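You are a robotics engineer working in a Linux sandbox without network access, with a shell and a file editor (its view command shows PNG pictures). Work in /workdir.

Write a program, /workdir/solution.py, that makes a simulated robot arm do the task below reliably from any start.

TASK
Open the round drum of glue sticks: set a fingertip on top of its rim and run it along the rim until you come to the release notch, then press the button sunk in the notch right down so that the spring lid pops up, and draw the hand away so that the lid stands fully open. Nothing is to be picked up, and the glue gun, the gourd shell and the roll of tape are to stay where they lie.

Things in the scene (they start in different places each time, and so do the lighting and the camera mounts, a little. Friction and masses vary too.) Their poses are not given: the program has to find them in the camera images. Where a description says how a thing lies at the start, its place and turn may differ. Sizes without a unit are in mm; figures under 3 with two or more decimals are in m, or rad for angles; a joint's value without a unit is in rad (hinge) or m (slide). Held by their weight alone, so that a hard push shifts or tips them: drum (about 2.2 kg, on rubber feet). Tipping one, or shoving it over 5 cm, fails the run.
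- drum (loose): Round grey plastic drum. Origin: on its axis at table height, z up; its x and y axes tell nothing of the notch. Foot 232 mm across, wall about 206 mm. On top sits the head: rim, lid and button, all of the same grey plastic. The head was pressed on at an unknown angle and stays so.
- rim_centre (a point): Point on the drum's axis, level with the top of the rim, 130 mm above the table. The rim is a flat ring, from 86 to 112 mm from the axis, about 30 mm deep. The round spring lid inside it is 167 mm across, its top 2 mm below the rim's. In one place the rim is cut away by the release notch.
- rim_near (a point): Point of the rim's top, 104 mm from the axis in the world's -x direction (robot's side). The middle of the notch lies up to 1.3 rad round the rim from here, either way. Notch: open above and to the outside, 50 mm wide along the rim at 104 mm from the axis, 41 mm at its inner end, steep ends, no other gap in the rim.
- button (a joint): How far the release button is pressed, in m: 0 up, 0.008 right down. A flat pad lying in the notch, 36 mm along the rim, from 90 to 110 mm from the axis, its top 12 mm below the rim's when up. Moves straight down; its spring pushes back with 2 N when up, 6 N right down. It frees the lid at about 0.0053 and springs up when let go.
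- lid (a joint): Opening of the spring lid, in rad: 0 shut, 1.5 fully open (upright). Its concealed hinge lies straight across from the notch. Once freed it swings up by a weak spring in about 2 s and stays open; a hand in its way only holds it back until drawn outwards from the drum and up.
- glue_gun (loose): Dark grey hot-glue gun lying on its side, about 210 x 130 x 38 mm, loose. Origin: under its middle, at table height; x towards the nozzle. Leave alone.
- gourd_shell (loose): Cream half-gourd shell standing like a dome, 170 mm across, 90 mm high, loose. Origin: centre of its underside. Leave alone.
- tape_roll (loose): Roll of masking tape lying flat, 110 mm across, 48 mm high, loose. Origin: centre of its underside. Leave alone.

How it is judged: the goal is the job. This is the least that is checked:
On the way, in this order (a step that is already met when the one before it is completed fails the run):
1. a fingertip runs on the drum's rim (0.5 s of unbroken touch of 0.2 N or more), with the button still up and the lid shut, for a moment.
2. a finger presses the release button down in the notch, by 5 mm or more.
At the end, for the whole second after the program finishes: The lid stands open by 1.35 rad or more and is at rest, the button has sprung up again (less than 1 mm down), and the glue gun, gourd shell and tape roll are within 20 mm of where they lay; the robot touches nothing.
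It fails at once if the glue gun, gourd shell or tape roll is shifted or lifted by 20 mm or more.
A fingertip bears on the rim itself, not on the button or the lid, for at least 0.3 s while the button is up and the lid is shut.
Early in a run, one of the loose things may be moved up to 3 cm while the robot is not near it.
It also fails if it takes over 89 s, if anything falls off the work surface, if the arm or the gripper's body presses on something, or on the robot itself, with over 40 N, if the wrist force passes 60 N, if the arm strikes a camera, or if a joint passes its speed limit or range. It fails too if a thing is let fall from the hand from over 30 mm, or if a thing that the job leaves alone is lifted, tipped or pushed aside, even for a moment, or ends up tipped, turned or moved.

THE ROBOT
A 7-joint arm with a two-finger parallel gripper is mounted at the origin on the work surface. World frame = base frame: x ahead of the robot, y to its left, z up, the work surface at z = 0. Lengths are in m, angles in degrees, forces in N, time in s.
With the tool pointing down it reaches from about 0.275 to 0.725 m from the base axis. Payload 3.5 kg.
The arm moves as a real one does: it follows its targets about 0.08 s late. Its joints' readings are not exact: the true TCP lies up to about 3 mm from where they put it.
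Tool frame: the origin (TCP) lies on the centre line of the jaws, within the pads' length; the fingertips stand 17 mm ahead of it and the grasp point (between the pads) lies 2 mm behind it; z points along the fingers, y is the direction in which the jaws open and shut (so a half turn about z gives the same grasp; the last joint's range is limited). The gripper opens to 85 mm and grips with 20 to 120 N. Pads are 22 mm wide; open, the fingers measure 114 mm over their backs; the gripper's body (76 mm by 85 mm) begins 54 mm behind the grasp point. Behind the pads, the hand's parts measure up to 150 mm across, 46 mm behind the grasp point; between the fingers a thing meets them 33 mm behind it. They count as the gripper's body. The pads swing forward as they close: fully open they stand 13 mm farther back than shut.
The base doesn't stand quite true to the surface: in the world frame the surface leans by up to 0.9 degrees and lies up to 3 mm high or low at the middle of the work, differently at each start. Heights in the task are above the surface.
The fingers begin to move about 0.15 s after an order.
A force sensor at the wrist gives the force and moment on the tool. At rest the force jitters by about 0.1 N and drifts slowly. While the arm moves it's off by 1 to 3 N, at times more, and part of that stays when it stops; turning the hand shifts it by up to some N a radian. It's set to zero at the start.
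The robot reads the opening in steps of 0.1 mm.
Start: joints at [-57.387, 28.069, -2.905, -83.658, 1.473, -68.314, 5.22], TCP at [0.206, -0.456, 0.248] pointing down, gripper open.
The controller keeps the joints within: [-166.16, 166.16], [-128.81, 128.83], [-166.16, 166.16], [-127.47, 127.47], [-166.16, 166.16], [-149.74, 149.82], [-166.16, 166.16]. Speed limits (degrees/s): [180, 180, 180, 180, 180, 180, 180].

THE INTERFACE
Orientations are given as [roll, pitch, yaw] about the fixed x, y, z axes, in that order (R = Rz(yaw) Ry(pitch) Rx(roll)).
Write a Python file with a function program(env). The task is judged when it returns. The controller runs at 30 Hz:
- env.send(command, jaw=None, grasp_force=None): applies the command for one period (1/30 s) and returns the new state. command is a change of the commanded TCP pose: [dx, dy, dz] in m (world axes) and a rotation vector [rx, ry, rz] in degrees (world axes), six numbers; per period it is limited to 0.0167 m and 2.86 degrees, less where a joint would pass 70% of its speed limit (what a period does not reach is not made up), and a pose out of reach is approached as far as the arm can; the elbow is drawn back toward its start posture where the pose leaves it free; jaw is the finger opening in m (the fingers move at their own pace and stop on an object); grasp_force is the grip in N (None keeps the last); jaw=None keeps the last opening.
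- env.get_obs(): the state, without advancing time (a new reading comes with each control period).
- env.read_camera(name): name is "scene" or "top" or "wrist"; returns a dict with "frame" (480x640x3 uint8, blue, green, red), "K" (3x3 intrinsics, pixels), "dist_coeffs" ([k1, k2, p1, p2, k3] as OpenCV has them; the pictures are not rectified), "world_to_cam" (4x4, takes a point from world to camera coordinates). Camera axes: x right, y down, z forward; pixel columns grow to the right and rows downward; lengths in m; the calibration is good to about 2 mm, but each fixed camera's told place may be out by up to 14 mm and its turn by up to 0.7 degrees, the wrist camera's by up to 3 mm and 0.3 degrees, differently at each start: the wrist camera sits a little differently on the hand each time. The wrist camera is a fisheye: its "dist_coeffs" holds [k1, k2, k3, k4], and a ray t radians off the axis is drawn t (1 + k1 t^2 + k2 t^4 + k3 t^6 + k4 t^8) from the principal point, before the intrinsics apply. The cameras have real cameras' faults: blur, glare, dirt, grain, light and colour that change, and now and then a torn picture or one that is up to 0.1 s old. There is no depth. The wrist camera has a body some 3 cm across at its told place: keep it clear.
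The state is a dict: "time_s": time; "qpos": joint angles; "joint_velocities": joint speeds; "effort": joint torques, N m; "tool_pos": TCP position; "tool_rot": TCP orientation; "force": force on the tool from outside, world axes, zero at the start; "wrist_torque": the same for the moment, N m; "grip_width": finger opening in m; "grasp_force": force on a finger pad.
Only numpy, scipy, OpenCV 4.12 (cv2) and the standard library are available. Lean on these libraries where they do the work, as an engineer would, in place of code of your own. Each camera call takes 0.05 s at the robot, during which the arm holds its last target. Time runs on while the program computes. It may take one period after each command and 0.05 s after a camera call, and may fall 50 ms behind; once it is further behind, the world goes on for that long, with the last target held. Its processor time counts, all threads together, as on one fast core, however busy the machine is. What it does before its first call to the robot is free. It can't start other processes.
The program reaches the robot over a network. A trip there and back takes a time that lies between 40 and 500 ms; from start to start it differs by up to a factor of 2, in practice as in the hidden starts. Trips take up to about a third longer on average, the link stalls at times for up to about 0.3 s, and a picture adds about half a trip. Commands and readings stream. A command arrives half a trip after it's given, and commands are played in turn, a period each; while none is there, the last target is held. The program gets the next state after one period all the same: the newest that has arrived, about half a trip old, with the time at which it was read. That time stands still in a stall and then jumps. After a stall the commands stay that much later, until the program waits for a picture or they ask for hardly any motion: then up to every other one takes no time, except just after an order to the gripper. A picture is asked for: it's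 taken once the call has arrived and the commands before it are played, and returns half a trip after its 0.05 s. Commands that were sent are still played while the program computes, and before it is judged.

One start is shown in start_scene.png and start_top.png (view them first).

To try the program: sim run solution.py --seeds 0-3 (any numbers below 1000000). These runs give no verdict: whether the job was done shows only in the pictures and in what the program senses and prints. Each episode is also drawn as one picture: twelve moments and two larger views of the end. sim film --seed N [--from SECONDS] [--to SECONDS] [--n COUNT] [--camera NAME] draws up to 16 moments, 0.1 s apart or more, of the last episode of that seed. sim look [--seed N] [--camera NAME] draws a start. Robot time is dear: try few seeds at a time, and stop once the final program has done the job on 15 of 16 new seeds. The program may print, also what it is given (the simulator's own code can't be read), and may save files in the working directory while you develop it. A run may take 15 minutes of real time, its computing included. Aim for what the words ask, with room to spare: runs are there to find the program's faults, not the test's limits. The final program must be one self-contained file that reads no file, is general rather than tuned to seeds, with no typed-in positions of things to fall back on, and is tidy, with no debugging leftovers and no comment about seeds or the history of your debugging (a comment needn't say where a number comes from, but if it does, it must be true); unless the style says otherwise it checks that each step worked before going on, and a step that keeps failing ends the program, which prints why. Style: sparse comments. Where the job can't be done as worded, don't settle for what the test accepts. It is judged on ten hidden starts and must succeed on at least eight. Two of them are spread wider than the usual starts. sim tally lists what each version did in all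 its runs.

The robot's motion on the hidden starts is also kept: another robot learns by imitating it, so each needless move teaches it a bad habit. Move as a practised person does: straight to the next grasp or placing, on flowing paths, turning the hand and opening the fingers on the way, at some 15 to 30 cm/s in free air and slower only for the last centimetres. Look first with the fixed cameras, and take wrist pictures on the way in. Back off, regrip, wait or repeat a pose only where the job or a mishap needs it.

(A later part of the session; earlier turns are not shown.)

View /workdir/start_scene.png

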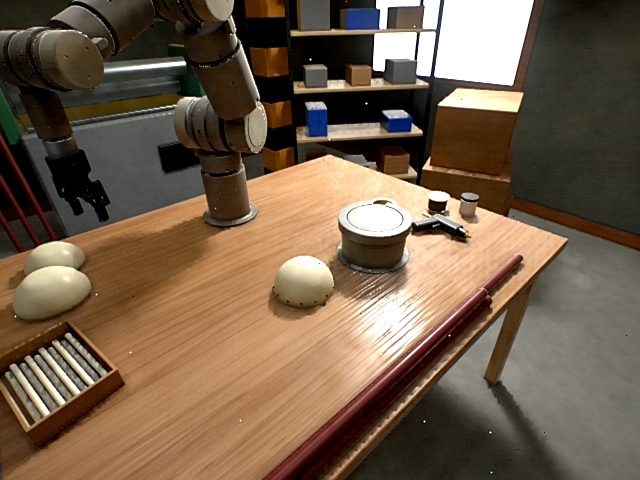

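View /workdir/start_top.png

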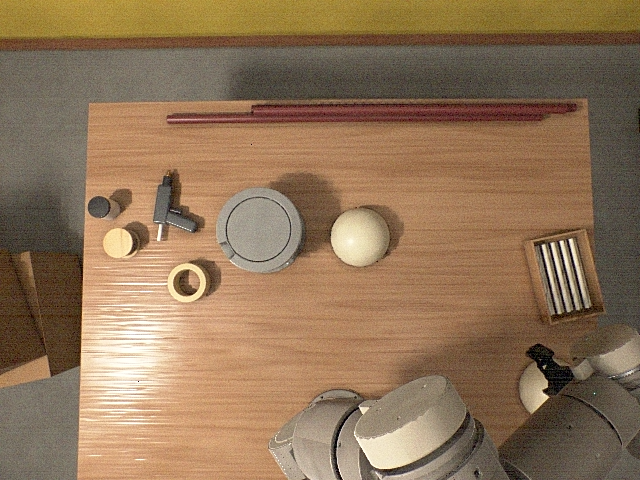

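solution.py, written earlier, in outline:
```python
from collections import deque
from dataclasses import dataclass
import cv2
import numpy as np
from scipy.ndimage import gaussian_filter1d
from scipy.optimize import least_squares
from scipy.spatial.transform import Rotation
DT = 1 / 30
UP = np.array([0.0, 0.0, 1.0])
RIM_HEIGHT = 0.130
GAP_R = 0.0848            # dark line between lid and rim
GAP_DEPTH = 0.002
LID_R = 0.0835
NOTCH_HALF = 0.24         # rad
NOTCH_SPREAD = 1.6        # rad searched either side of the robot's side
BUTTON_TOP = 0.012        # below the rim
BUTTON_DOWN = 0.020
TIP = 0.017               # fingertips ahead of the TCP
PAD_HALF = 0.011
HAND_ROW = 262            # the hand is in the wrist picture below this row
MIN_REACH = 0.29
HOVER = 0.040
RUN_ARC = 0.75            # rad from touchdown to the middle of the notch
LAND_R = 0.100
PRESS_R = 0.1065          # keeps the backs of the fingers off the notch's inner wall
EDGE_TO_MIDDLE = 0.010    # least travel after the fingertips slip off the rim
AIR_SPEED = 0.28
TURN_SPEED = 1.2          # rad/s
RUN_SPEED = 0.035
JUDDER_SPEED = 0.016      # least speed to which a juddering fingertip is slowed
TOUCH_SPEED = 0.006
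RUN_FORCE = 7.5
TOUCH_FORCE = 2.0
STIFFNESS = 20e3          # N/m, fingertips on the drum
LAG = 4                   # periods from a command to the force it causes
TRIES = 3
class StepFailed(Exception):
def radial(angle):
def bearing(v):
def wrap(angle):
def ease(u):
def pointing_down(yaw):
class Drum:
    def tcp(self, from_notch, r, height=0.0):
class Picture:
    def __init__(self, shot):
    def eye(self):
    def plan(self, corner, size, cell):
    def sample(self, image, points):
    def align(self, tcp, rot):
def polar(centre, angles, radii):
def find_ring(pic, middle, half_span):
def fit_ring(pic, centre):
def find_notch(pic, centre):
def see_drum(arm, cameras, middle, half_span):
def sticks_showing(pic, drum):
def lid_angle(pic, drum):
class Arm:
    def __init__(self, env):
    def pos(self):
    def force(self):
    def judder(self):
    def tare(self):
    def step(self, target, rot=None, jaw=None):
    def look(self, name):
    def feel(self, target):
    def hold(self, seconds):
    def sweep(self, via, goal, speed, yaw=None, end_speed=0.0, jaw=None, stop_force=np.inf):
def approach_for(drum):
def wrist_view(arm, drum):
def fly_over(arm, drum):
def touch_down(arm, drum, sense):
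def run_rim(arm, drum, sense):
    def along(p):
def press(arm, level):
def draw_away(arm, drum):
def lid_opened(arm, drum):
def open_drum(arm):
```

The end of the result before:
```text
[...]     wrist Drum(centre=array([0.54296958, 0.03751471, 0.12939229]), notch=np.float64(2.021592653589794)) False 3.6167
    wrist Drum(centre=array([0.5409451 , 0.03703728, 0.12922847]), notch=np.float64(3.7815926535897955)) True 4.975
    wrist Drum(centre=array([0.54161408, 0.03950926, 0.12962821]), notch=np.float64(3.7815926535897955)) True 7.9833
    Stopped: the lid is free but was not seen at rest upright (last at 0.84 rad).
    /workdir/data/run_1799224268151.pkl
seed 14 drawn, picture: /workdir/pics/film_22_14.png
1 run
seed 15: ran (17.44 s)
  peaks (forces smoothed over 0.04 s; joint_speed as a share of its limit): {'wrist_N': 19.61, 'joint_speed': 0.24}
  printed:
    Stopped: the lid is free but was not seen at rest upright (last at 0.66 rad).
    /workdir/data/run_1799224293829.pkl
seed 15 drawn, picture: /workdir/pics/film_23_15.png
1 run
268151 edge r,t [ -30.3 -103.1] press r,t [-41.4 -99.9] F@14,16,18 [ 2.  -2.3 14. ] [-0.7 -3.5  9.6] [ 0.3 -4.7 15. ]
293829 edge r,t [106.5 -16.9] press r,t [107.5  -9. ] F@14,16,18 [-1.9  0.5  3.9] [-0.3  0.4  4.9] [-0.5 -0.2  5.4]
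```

```bash
cd /workdir; cat > dev/p5.py <<'E'
import pickle,glob,numpy as np,sys,cv2
sys.path.insert(0,'.')
from solution import *
np.set_printoptions(precision=1,suppress=True,linewidth=200)
rows=[]
for k in ('268151','293829'):
    log,cams=pickle.load(open(glob.glob('data/run_*%s.pkl'%k)[0],'rb'))
    tags=[l[0] for l in log];t0=log[tags.index('touch_down')][2]['time_s']
    w=[(cc,o) for n,cc,o in cams if n=='wrist']
    rows.append(np.hstack([[cc for cc,o in w if o['time_s']<=t0][-1]['frame'],w[-1][0]['frame']]))
    if k=='268151':
        c=np.array([.5416,.0395,.1296]);n=3.7816;B=np.array([radial(n),radial(n+np.pi/2),UP])
        for i in range(tags.index('press')-30,tags.index('draw_away')+10,2): print(tags[i],log[i][2]['time_s'],B@(log[i][2]['tool_pos']-c)*1e3,B@log[i][2]['force'],B@log[i][2]['wrist_torque']*10)
cv2.imwrite('pics/b.png',np.vstack(rows))
E
python3 dev/p5.py; python3 dev/plot.py 2
```

View /workdir/pics/b.png

View /workdir/pics/a.png

```text
run_rim 12.375 [105.6 -10.3  16.3] [ -1.  -17.5  17.5] [-36.2   1.8   0.1]
run_rim 12.45 [105.9  -8.   16.2] [ -0.4 -15.7  17.9] [-34.1   0.    0.2]
run_rim 12.5167 [106.3  -5.5  16.3] [ -0.3 -14.5  18.5] [-33.7  -0.2   0.2]
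run_rim 12.575 [106.6  -3.7  16.3] [ -0.4 -14.8  17.5] [-33.   -0.4   0.2]
run_rim 12.6583 [106.8  -1.9  16.3] [  0.5 -14.6  16.7] [-32.2  -0.8   0.2]
run_rim 12.725 [106.9  -0.6  16.3] [ -0.7 -15.5  16.1] [-32.6  -0.1   0.3]
run_rim 12.7833 [107.    0.8  16.4] [ -0.  -15.1  15.6] [-31.2  -1.7   0.4]
run_rim 12.8333 [107.1   2.2  16.4] [  0.6 -13.9  14.9] [-30.6  -2.4   0.4]
run_rim 12.925 [107.1   4.9  16.4] [  1.6 -14.5  13.4] [-29.6  -3.8   0.4]
run_rim 12.9833 [107.2   6.5  16.4] [  1.6 -14.6  14.2] [-29.6  -4.1   0.4]
run_rim 13.0333 [107.1   7.8  16.4] [  1.9 -13.3  12.1] [-28.   -3.9   0.3]
run_rim 13.1167 [107.1   9.6  16.4] [  2.1 -13.7  13.2] [-28.8  -5.1   0.2]
run_rim 13.1917 [106.9  11.8  16.5] [  1.9 -11.6  10.5] [-21.3  -4.6   0.3]
run_rim 13.2583 [106.2  15.4  16.6] [-0.1 -0.9  0.7] [-1.7  0.   0.2]
run_rim 13.3167 [106.   18.   16.7] [ 1.   0.2 -0. ] [ 0.2 -0.   0.1]
press 13.3917 [105.6  19.8  16.7] [ 0.2 -0.4 -0.1] [-0.2  0.1  0.1]
press 13.45 [105.3  21.3  16.6] [0.6 0.6 0.3] [-0.1 -0.   0. ]
press 13.5167 [104.9  23.   16.5] [0.4 0.  0.2] [ 0.1 -0.   0.1]
press 13.575 [104.7  23.8  16.3] [ 0.2  0.3 -0.4] [0.2 0.1 0.1]
press 13.6583 [104.6  23.7  16. ] [ 0.2 -0.3 -0. ] [-0.1  0.  -0.1]
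press 13.7167 [104.   23.8  15.7] [0.4 0.6 0. ] [-0.3 -0.1 -0. ]
press 13.775 [103.6  24.1  15.1] [-0.1 -0.1 -0. ] [-0.1  0.1  0.1]
press 13.85 [103.9  23.8  13.9] [ 0.6  0.5 -0.3] [-0.3  0.   0. ]
press 13.9167 [104.2  23.7  12.4] [-0.3  0.1 -0.2] [-0.1 -0.   0.1]
press 13.9833 [104.2  23.7  10.4] [-0.5 -0.3 -0.2] [-0.2  0.  -0.1]
press 14.0583 [104.3  23.7   7.6] [-1.2 -0.4 -0.5] [-0.1  0.1 -0. ]
press 14.1167 [104.6  23.6   5.2] [-0.2 -0.1  0.3] [ 0.1 -1.   0.1]
press 14.1833 [104.7  23.7   3.4] [ 1.  -1.4  8.4] [-2.9 -1.1  0.2]
press 14.25 [104.7  23.8   2.5] [ 1.5 -2.4 12.9] [-4.6 -3.   0.3]
press 14.3167 [104.9  24.    1.7] [ 2.8 -2.1 13.9] [-4.9 -5.3  0.2]
press 14.3833 [105.   24.2   1. ] [ 3.1 -0.5  6.5] [-1.7 -7.7 -0.2]
press 14.4583 [105.4  24.4  -0.2] [4.  0.1 9.2] [ 0.1 -6.6 -0.1]
press 14.525 [105.5  24.4  -0.7] [ 4.4 -0.6 11.9] [-0.9 -7.4 -0. ]
press 14.5917 [105.5  24.4  -1. ] [ 4.7 -0.9 12.9] [-2.  -7.5  0.2]
press 14.6583 [105.5  24.4  -1.3] [ 4.7 -0.6 12.8] [-2.  -7.9  0.2]
press 14.7167 [105.5  24.5  -1.7] [ 5.  -1.  14.6] [-2.8 -7.7  0.2]
press 14.7833 [105.5  24.5  -2. ] [ 5.  -1.2 14.7] [-2.8 -8.  -0. ]
press 14.85 [105.6  24.5  -2.4] [ 5.  -1.1 14.7] [-3.2 -8.5  0.3]
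draw_away 14.925 [105.6  24.5  -2.8] [ 5.5 -1.5 15.5] [-3.3 -8.6  0.1]
draw_away 14.9917 [105.6  24.5  -3.2] [ 5.6 -1.3 15.7] [-2.8 -8.5  0.2]
draw_away 15.0583 [105.7  24.6  -3.5] [ 6.1 -1.7 19.7] [-4.7 -9.7  0.1]
draw_away 15.1167 [105.7  24.6  -3.5] [ 5.8 -2.2 20.9] [-5.4 -9.9  0.2]
draw_away 15.1833 [105.7  24.6  -3.5] [ 5.4 -2.2 20.2] [-5.4 -8.7  0.3]
268151 touch 3.39s slid 87mm min -0.9 max 21.5 gaps 7
293829 touch 3.29s slid 76mm min 3.8 max 19.3 gaps 0
```

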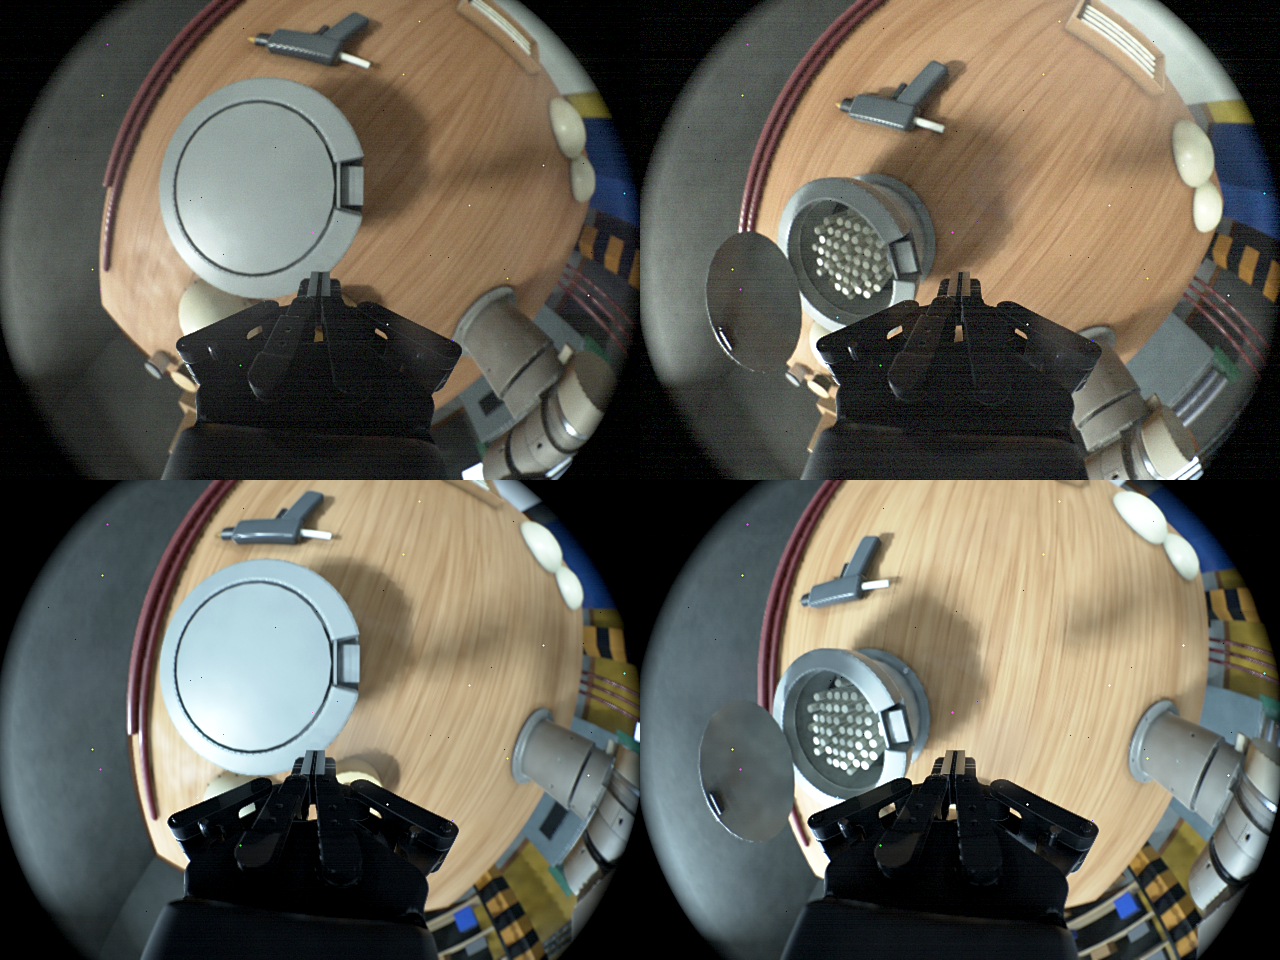

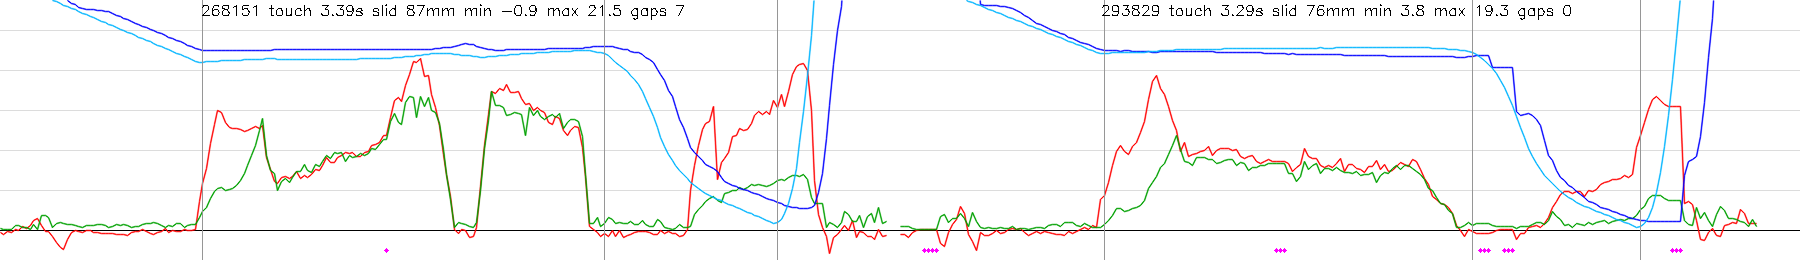

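```bash
cd /workdir; cat > dev/p6.py <<'E'
import pickle,glob,numpy as np,sys,cv2
np.set_printoptions(precision=2,suppress=True,linewidth=220,sign=' ')
for k in sys.argv[1:]:
    log,cams=pickle.load(open(glob.glob('data/run_*%s.pkl'%k)[0],'rb'))
    tags=[l[0] for l in log];ir=tags.index('run_rim');cmd=np.cumsum([l[1][:3] for l in log],0);cmd-=cmd[ir]
    q0=log[ir][2]['qpos'];p0=log[ir][2]['tool_pos']
    for i in range(ir-8,tags.index('press'),2):
        o=log[i][2];print(i-ir,'cz %5.2f z %5.2f F'%(cmd[i,2]*1e3,(o['tool_pos']-p0)[2]*1e3),np.round(o['force'],0),'q',o['qpos']-q0,'tau',np.round(o['effort'][[0,1,2,3,5]],1))
E
python3 dev/p6.py 268151 052721
```

```text
-8 cz  1.33 z  1.40 F [-0.  0.  0.] q [ 0.47  0.22 -0.76  0.4   0.56 -0.34 -0.46] tau [ -4.3 -76.1  -6.2  12.8   1.3]
-6 cz  0.93 z  1.01 F [-1.  0.  0.] q [ 0.35  0.17 -0.57  0.29  0.42 -0.25 -0.34] tau [ -4.3 -75.9  -6.1  12.8   1.3]
-4 cz  0.53 z  0.55 F [-0.  0.  0.] q [ 0.22  0.11 -0.36  0.18  0.27 -0.15 -0.22] tau [ -4.3 -75.9  -6.1  12.7   1.4]
-2 cz  0.13 z  0.21 F [-0.  0.  0.] q [ 0.12  0.07 -0.19  0.09  0.15 -0.07 -0.12] tau [ -4.4 -76.   -6.   12.8   1.3]
0 cz  0.00 z  0.00 F [-2.  1.  6.] q [ 0.  0.  0.  0.  0.  0.  0.] tau [ -4.7 -74.2  -5.6  12.    2. ]
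2 cz  0.09 z -0.06 F [-4.  2. 11.] q [-0.08 -0.05  0.12 -0.06 -0.1   0.03  0.08] tau [ -5.  -71.9  -5.   11.7   2.4]
4 cz  0.13 z -0.12 F [-5.  2. 15.] q [-0.2  -0.14  0.32 -0.15 -0.26  0.09  0.21] tau [ -5.5 -71.4  -4.8  11.5   2.7]
6 cz  0.19 z -0.10 F [-4.  2. 14.] q [-0.3  -0.21  0.46 -0.21 -0.37  0.11  0.28] tau [ -5.9 -70.8  -5.   11.1   2.7]
8 cz  0.23 z -0.09 F [-4.  3. 13.] q [-0.42 -0.3   0.63 -0.29 -0.48  0.15  0.35] tau [ -6.4 -70.8  -5.6  11.1   2.6]
10 cz  0.27 z -0.08 F [-4.  5. 13.] q [-0.56 -0.39  0.8  -0.38 -0.57  0.19  0.38] tau [ -7.2 -70.9  -6.5  10.8   2.5]
12 cz  0.31 z -0.08 F [-4.  7. 13.] q [-0.71 -0.49  0.97 -0.46 -0.65  0.24  0.39] tau [ -8.3 -70.5  -7.5  10.4   2.4]
14 cz  0.35 z -0.08 F [-4. 10. 13.] q [-0.85 -0.57  1.12 -0.54 -0.71  0.28  0.39] tau [ -9.5 -70.2  -8.8  10.    2.3]
16 cz  0.40 z -0.09 F [-4. 14. 13.] q [-1.05 -0.69  1.32 -0.65 -0.76  0.34  0.39] tau [-11.4 -69.5 -10.8   9.4   2.1]
18 cz  0.42 z -0.01 F [-0.  8.  8.] q [-1.31 -0.77  1.43 -0.76 -0.94  0.46  0.29] tau [ -9.7 -70.6  -9.7   9.2   1.1]
20 cz  0.37 z  0.03 F [ 1.  5.  6.] q [-1.64 -0.86  1.51 -0.91 -1.11  0.55  0.16] tau [ -7.6 -72.4  -7.3   9.9   0.9]
22 cz  0.36 z  0.03 F [ 1.  7.  7.] q [-1.9  -0.94  1.6  -1.02 -1.2   0.6   0.04] tau [ -7.8 -72.   -7.3  10.    0.8]
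24 cz  0.36 z  0.03 F [ 1.  7.  7.] q [-2.26 -1.05  1.73 -1.15 -1.3   0.65 -0.16] tau [ -7.9 -71.2  -8.    9.8   0.9]
26 cz  0.35 z  0.04 F [ 0.  8.  7.] q [-2.55 -1.13  1.84 -1.25 -1.37  0.7  -0.34] tau [ -8.2 -70.8  -8.3   9.6   0.8]
28 cz  0.34 z  0.05 F [ 1.  8.  7.] q [-2.9  -1.21  1.95 -1.36 -1.46  0.75 -0.54] tau [ -8.2 -70.5  -8.3   9.6   1. ]
30 cz  0.33 z  0.06 F [ 1.  9.  8.] q [-3.29 -1.3   2.07 -1.47 -1.56  0.79 -0.78] tau [ -8.1 -70.4  -8.1   9.7   0.9]
32 cz  0.33 z  0.06 F [ 1.  9.  8.] q [-3.64 -1.37  2.19 -1.55 -1.64  0.83 -0.99] tau [ -8.4 -70.1  -8.3   9.6   0.9]
34 cz  0.35 z  0.07 F [ 1.  9.  9.] q [-3.99 -1.44  2.3  -1.62 -1.72  0.85 -1.21] tau [ -8.7 -69.8  -8.5   9.6   1.1]
36 cz  0.35 z  0.07 F [  1.  10.   9.] q [-4.35 -1.5   2.42 -1.68 -1.81  0.87 -1.42] tau [ -8.9 -69.6  -8.6   9.6   1.1]
38 cz  0.37 z  0.08 F [  0.   9.  10.] q [-4.66 -1.54  2.51 -1.72 -1.88  0.88 -1.61] tau [ -8.9 -69.6  -8.5   9.7   1.1]
40 cz  0.39 z  0.09 F [-1.  9. 10.] q [-5.03 -1.59  2.62 -1.76 -1.97  0.89 -1.83] tau [ -9.  -69.4  -8.6   9.7   1.2]
42 cz  0.41 z  0.10 F [-0. 10.  9.] q [-5.44 -1.63  2.75 -1.79 -2.06  0.89 -2.08] tau [ -9.1 -69.3  -8.6   9.8   1.3]
44 cz  0.42 z  0.11 F [-0. 10. 10.] q [-5.76 -1.66  2.85 -1.8  -2.13  0.89 -2.28] tau [ -9.2 -69.2  -8.7   9.9   1.3]
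46 cz  0.45 z  0.12 F [-1. 10. 11.] q [-6.13 -1.69  2.96 -1.8  -2.21  0.88 -2.5 ] tau [ -9.5 -69.   -8.8  10.1   1.1]
48 cz  0.48 z  0.12 F [-1. 12. 12.] q [-6.4  -1.71  3.05 -1.8  -2.26  0.88 -2.66] tau [ -9.6 -68.8  -8.9  10.6   1. ]
50 cz  0.51 z  0.09 F [-2. 14. 14.] q [-6.85 -1.74  3.21 -1.8  -2.34  0.87 -2.94] tau [-10.6 -67.7  -9.7  12.4   0.5]
52 cz  0.59 z  0.07 F [-4. 13. 17.] q [-7.14 -1.76  3.31 -1.79 -2.39  0.86 -3.12] tau [ -6.3 -66.6 -11.3  13.3   0.2]
54 cz  0.67 z  0.06 F [-3. 16. 18.] q [-7.42 -1.78  3.4  -1.79 -2.46  0.85 -3.32] tau [-14.  -66.4  -8.9  15.9  -0.4]
56 cz  0.76 z  0.02 F [-3. 17. 21.] q [-7.74 -1.79  3.52 -1.78 -2.51  0.82 -3.54] tau [-13.7 -64.5 -10.7  18.9  -0.1]
58 cz  0.88 z  0.02 F [-4. 17. 22.] q [-8.03 -1.8   3.61 -1.76 -2.58  0.8  -3.69] tau [-12.1 -64.2 -10.2  18.7  -0.4]
60 cz  0.98 z  0.07 F [-3. 17. 20.] q [-8.47 -1.79  3.74 -1.69 -2.68  0.73 -3.93] tau [-11.6 -62.9  -9.9  18.6  -0.2]
62 cz  1.06 z  0.13 F [-3. 15. 16.] q [-8.8  -1.78  3.83 -1.63 -2.78  0.69 -4.12] tau [-11.2 -61.2  -9.8  19.4  -0.2]
64 cz  1.10 z  0.25 F [-1. 10. 10.] q [-9.31 -1.76  3.95 -1.54 -2.93  0.66 -4.36] tau [ -9.3 -57.9  -8.5  20.2  -0.9]
66 cz  1.07 z  0.37 F [-1.  4.  5.] q [-9.69 -1.74  4.02 -1.48 -3.08  0.63 -4.54] tau [ -7.6 -54.5  -7.   21.5  -1.3]
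68 cz  0.93 z  0.55 F [-0. -0. -0.] q [-10.14  -1.72   4.06  -1.42  -3.26   0.57  -4.76] tau [ -3.4 -49.9  -3.9  24.3  -1.6]
70 cz  0.82 z  0.80 F [-0.  0.  0.] q [-10.54  -1.69   4.16  -1.26  -3.35   0.46  -4.97] tau [ -4.2 -49.4  -3.5  23.6  -1.3]
72 cz  0.73 z  0.63 F [ 0.  1. -0.] q [-10.93  -1.59   4.31  -1.07  -3.42   0.37  -5.19] tau [ -4.7 -51.6  -4.8  22.6  -1.3]
74 cz  0.62 z  0.35 F [-2.  5.  6.] q [-11.31  -1.49   4.46  -0.89  -3.47   0.27  -5.4 ] tau [ -4.7 -52.6  -5.2  22.5  -1. ]
76 cz  0.67 z  0.10 F [-8. 11. 15.] q [-11.61  -1.42   4.66  -0.72  -3.44   0.04  -5.6 ] tau [-10.1 -49.6  -7.9  22.8   1.6]
78 cz  0.77 z -0.02 F [-9. 13. 17.] q [-11.98  -1.36   4.85  -0.55  -3.49  -0.13  -5.82] tau [-11.8 -46.2  -9.1  23.4   2.4]
80 cz  0.85 z -0.00 F [-9. 12. 18.] q [-12.36  -1.29   4.97  -0.38  -3.6   -0.19  -6.01] tau [ -9.4 -47.2  -7.8  23.2   1.8]
82 cz  0.93 z  0.02 F [-8. 12. 18.] q [-12.71  -1.22   5.09  -0.2   -3.69  -0.27  -6.16] tau [ -7.6 -49.2  -7.8  22.3   2.1]
84 cz  1.01 z  0.05 F [-9. 11. 18.] q [-12.98  -1.17   5.2   -0.08  -3.77  -0.35  -6.27] tau [ -8.5 -48.6  -7.5  22.9   1.9]
86 cz  1.08 z  0.09 F [-7. 10. 16.] q [-13.17  -1.14   5.29   0.01  -3.85  -0.39  -6.34] tau [-10.2 -47.3  -7.5  24.2   1.9]
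88 cz  1.15 z  0.08 F [-9. 12. 15.] q [-13.41  -1.09   5.41   0.15  -3.92  -0.49  -6.43] tau [-10.7 -47.6  -7.7  24.7   1.9]
90 cz  1.21 z  0.12 F [-9. 11. 15.] q [-13.73  -1.01   5.55   0.34  -4.03  -0.61  -6.55] tau [ -9.8 -48.1  -7.3  24.7   2. ]
92 cz  1.27 z  0.14 F [-9. 11. 14.] q [-14.    -0.94   5.66   0.52  -4.11  -0.7   -6.64] tau [ -8.3 -49.7  -7.1  24.3   1.9]
94 cz  1.31 z  0.14 F [-10.  10.  14.] q [-14.29  -0.86   5.78   0.71  -4.21  -0.82  -6.74] tau [ -8.2 -50.8  -7.1  24.4   2.2]
96 cz  1.37 z  0.16 F [-9.  9. 13.] q [-14.58  -0.77   5.91   0.9   -4.31  -0.92  -6.83] tau [ -8.4 -50.3  -6.8  25.    2.1]
98 cz  1.40 z  0.14 F [-10.  10.  13.] q [-14.8   -0.71   6.02   1.05  -4.38  -1.01  -6.9 ] tau [ -8.5 -50.6  -6.8  25.2   2.1]
100 cz  1.44 z  0.17 F [-9. 10. 13.] q [-15.09  -0.63   6.15   1.26  -4.48  -1.14  -6.99] tau [ -9.  -50.   -6.6  25.9   2.2]
102 cz  1.47 z  0.28 F [-5.  5.  7.] q [-15.33  -0.54   6.25   1.46  -4.61  -1.15  -7.06] tau [ -7.8 -51.2  -6.   25.2   1. ]
104 cz  1.33 z  0.39 F [-0. -0.  0.] q [-15.66  -0.41   6.34   1.73  -4.79  -1.08  -7.13] tau [ -3.5 -55.6  -4.5  22.9  -1.5]
106 cz  1.20 z  0.45 F [-0.  0. -1.] q [-15.96  -0.3    6.47   1.99  -4.89  -1.17  -7.22] tau [ -4.1 -55.7  -4.1  23.3  -1.6]
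-8 cz  1.32 z  1.36 F [ 0. -0.  0.] q [-0.4  -0.33  0.58 -0.19 -0.39 -0.15  0.34] tau [  4.3 -54.2 -11.9  23.5   1.4]
-6 cz  0.92 z  1.00 F [ 0. -0.  0.] q [-0.3  -0.25  0.44 -0.14 -0.29 -0.11  0.26] tau [  4.4 -54.2 -11.9  23.4   1.4]
-4 cz  0.52 z  0.55 F [ 0.  0.  1.] q [-0.18 -0.14  0.26 -0.09 -0.18 -0.06  0.16] tau [  4.3 -54.2 -11.9  23.4   1.4]
-2 cz  0.12 z  0.30 F [ 0.  0.  1.] q [-0.12 -0.09  0.17 -0.06 -0.11 -0.03  0.1 ] tau [  4.3 -54.2 -12.   23.3   1.3]
0 cz  0.00 z  0.00 F [-1.  1.  6.] q [ 0.  0.  0.  0.  0.  0.  0.] tau [  4.3 -53.6 -11.9  23.    1.6]
2 cz  0.08 z -0.08 F [-3.  1. 11.] q [ 0.11  0.06 -0.15  0.06  0.1   0.01 -0.08] tau [  3.7 -50.5 -11.6  22.3   2.3]
4 cz  0.11 z -0.13 F [-4.  1. 15.] q [ 0.2   0.1  -0.28  0.1   0.18  0.01 -0.16] tau [  3.5 -49.3 -11.4  22.    2.7]
6 cz  0.17 z -0.13 F [-4.  1. 15.] q [ 0.2   0.1  -0.28  0.1   0.18  0.01 -0.16] tau [  3.5 -49.3 -11.4  22.    2.7]
8 cz  0.23 z -0.13 F [-4.  6. 14.] q [ 0.49  0.27 -0.86  0.31  0.72  0.03 -0.74] tau [  0.9 -49.3 -13.6  21.    2.2]
10 cz  0.29 z -0.13 F [-4.  6. 14.] q [ 0.5   0.27 -0.86  0.31  0.72  0.03 -0.75] tau [  1.1 -49.1 -13.7  21.2   2.2]
12 cz  0.34 z -0.12 F [-4.  6. 14.] q [ 0.5   0.27 -0.86  0.31  0.72  0.03 -0.78] tau [  0.4 -47.9 -16.2  21.6   2.1]
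14 cz  0.39 z -0.10 F [-3.  8. 12.] q [ 0.51  0.27 -0.92  0.32  0.81  0.05 -0.92] tau [ -2.5 -47.4 -16.4  22.1   2.2]
16 cz  0.42 z -0.11 F [-3. 11. 13.] q [ 0.52  0.29 -1.03  0.34  0.96  0.08 -1.13] tau [ -7.3 -49.1 -16.9  20.4   1.7]
18 cz  0.45 z -0.08 F [-1.  8.  9.] q [ 0.51  0.31 -1.17  0.36  1.03  0.13 -1.39] tau [-11.9 -50.  -16.7  20.1   1.1]
20 cz  0.44 z -0.07 F [-0.  7.  7.] q [ 0.46  0.33 -1.28  0.36  1.04  0.17 -1.54] tau [ -9.6 -51.1 -15.6  20.    0.6]
22 cz  0.39 z -0.06 F [ 1.  4.  4.] q [ 0.32  0.36 -1.47  0.35  1.11  0.19 -1.88] tau [ -8.4 -52.  -14.4  19.4   0.9]
24 cz  0.33 z -0.07 F [ 1.  3.  4.] q [ 0.19  0.37 -1.61  0.34  1.19  0.19 -2.15] tau [ -8.4 -51.9 -14.3  18.6   0.9]
26 cz  0.29 z -0.09 F [ 0.  4.  3.] q [-0.02  0.4  -1.76  0.34  1.27  0.19 -2.53] tau [ -8.3 -52.  -14.3  16.7   1. ]
28 cz  0.22 z -0.13 F [-0.  3.  5.] q [-0.22  0.42 -1.89  0.34  1.34  0.2  -2.82] tau [ -7.3 -52.1 -14.   15.5   1. ]
30 cz  0.18 z -0.19 F [-0.  6.  6.] q [-0.49  0.45 -2.03  0.35  1.46  0.22 -3.25] tau [ -7.7 -51.5 -14.6  14.7   1. ]
32 cz  0.17 z -0.25 F [ 0.  8.  8.] q [-0.69  0.47 -2.13  0.36  1.56  0.24 -3.58] tau [ -8.6 -50.3 -15.6  15.8   0.8]
34 cz  0.19 z -0.30 F [-0. 10. 11.] q [-0.87  0.49 -2.2   0.38  1.67  0.25 -3.92] tau [-10.3 -49.  -16.9  17.6   0.7]
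36 cz  0.22 z -0.34 F [  0.  12.  13.] q [-0.98  0.5  -2.24  0.39  1.74  0.26 -4.13] tau [-11.2 -48.1 -17.7  18.9   0.6]
38 cz  0.27 z -0.38 F [  0.  13.  14.] q [-1.19  0.52 -2.32  0.42  1.84  0.26 -4.5 ] tau [-12.6 -46.8 -18.6  19.    0.5]
40 cz  0.32 z -0.40 F [-1. 12. 13.] q [-1.45  0.57 -2.44  0.48  1.92  0.25 -4.91] tau [-11.9 -47.5 -18.1  19.   -0.3]
42 cz  0.35 z -0.42 F [-1. 12. 13.] q [-1.62  0.61 -2.51  0.52  1.96  0.24 -5.16] tau [-11.4 -48.  -17.7  19.4  -0.8]
44 cz  0.39 z -0.45 F [-2. 12. 13.] q [-1.89  0.67 -2.61  0.61  2.03  0.23 -5.55] tau [-11.2 -48.4 -17.7  19.7  -1.7]
46 cz  0.44 z -0.45 F [-1. 12. 12.] q [-2.07  0.71 -2.67  0.67  2.07  0.21 -5.81] tau [-12.  -48.  -17.9  20.1  -1.5]
48 cz  0.46 z -0.46 F [-0. 10. 11.] q [-2.34  0.78 -2.76  0.77  2.1   0.17 -6.16] tau [-10.9 -48.9 -17.2  20.2  -1.6]
50 cz  0.48 z -0.48 F [-1. 10. 10.] q [-2.56  0.84 -2.82  0.85  2.13  0.12 -6.44] tau [-10.4 -49.3 -16.8  20.5  -1.5]
52 cz  0.49 z -0.51 F [-1. 10. 10.] q [-2.83  0.92 -2.89  0.98  2.18  0.05 -6.79] tau [-10.4 -49.5 -16.9  20.8  -1.3]
54 cz  0.50 z -0.53 F [-1. 10. 11.] q [-3.08  1.   -2.94  1.1   2.22 -0.02 -7.09] tau [-10.5 -49.5 -16.9  20.8  -1.2]
56 cz  0.53 z -0.55 F [-1. 11. 12.] q [-3.32  1.07 -2.99  1.23  2.26 -0.09 -7.4 ] tau [-10.6 -49.6 -17.   21.1  -1.1]
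58 cz  0.56 z -0.58 F [-2. 10. 12.] q [-3.54  1.15 -3.02  1.35  2.29 -0.15 -7.66] tau [-10.7 -49.6 -17.   21.3  -0.9]
60 cz  0.59 z -0.60 F [-2. 10. 11.] q [-3.82  1.24 -3.06  1.51  2.32 -0.24 -7.99] tau [-10.8 -49.8 -17.   21.5  -0.8]
62 cz  0.62 z -0.62 F [-2. 10. 11.] q [-4.05  1.33 -3.09  1.65  2.34 -0.31 -8.24] tau [-10.6 -50.1 -16.9  21.7  -0.7]
64 cz  0.64 z -0.64 F [-3.  9. 10.] q [-4.31  1.42 -3.12  1.82  2.35 -0.4  -8.53] tau [-10.4 -50.5 -16.7  21.9  -0.7]
66 cz  0.65 z -0.67 F [-2.  9. 10.] q [-4.61  1.54 -3.15  2.01  2.36 -0.5  -8.84] tau [ -9.9 -51.  -16.4  22.3  -0.7]
68 cz  0.67 z -0.71 F [-3.  8.  9.] q [-4.84  1.63 -3.17  2.18  2.37 -0.58 -9.08] tau [ -9.6 -51.5 -16.2  22.5  -0.6]
70 cz  0.67 z -0.76 F [-3.  6.  9.] q [-5.12  1.75 -3.19  2.37  2.36 -0.68 -9.34] tau [ -9.2 -52.  -15.8  22.8  -0.7]
72 cz  0.66 z -0.85 F [-2.  5.  5.] q [-5.43  1.89 -3.21  2.59  2.35 -0.77 -9.64] tau [ -8.4 -53.1 -15.   23.2  -0.8]
74 cz  0.56 z -0.99 F [-0.  0.  1.] q [-5.69  2.01 -3.24  2.77  2.32 -0.83 -9.87] tau [ -6.7 -55.  -13.8  23.9  -1.5]
76 cz  0.42 z -1.12 F [ 0. -1. -0.] q [ -5.93   2.12  -3.27   2.94   2.31  -0.91 -10.05] tau [ -4.8 -57.  -12.4  24.6  -1.5]
78 cz  0.31 z -1.04 F [ 0.  0.  1.] q [ -6.21   2.25  -3.27   3.19   2.31  -1.05 -10.3 ] tau [ -5.3 -56.6 -11.4  24.2  -1.3]
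```

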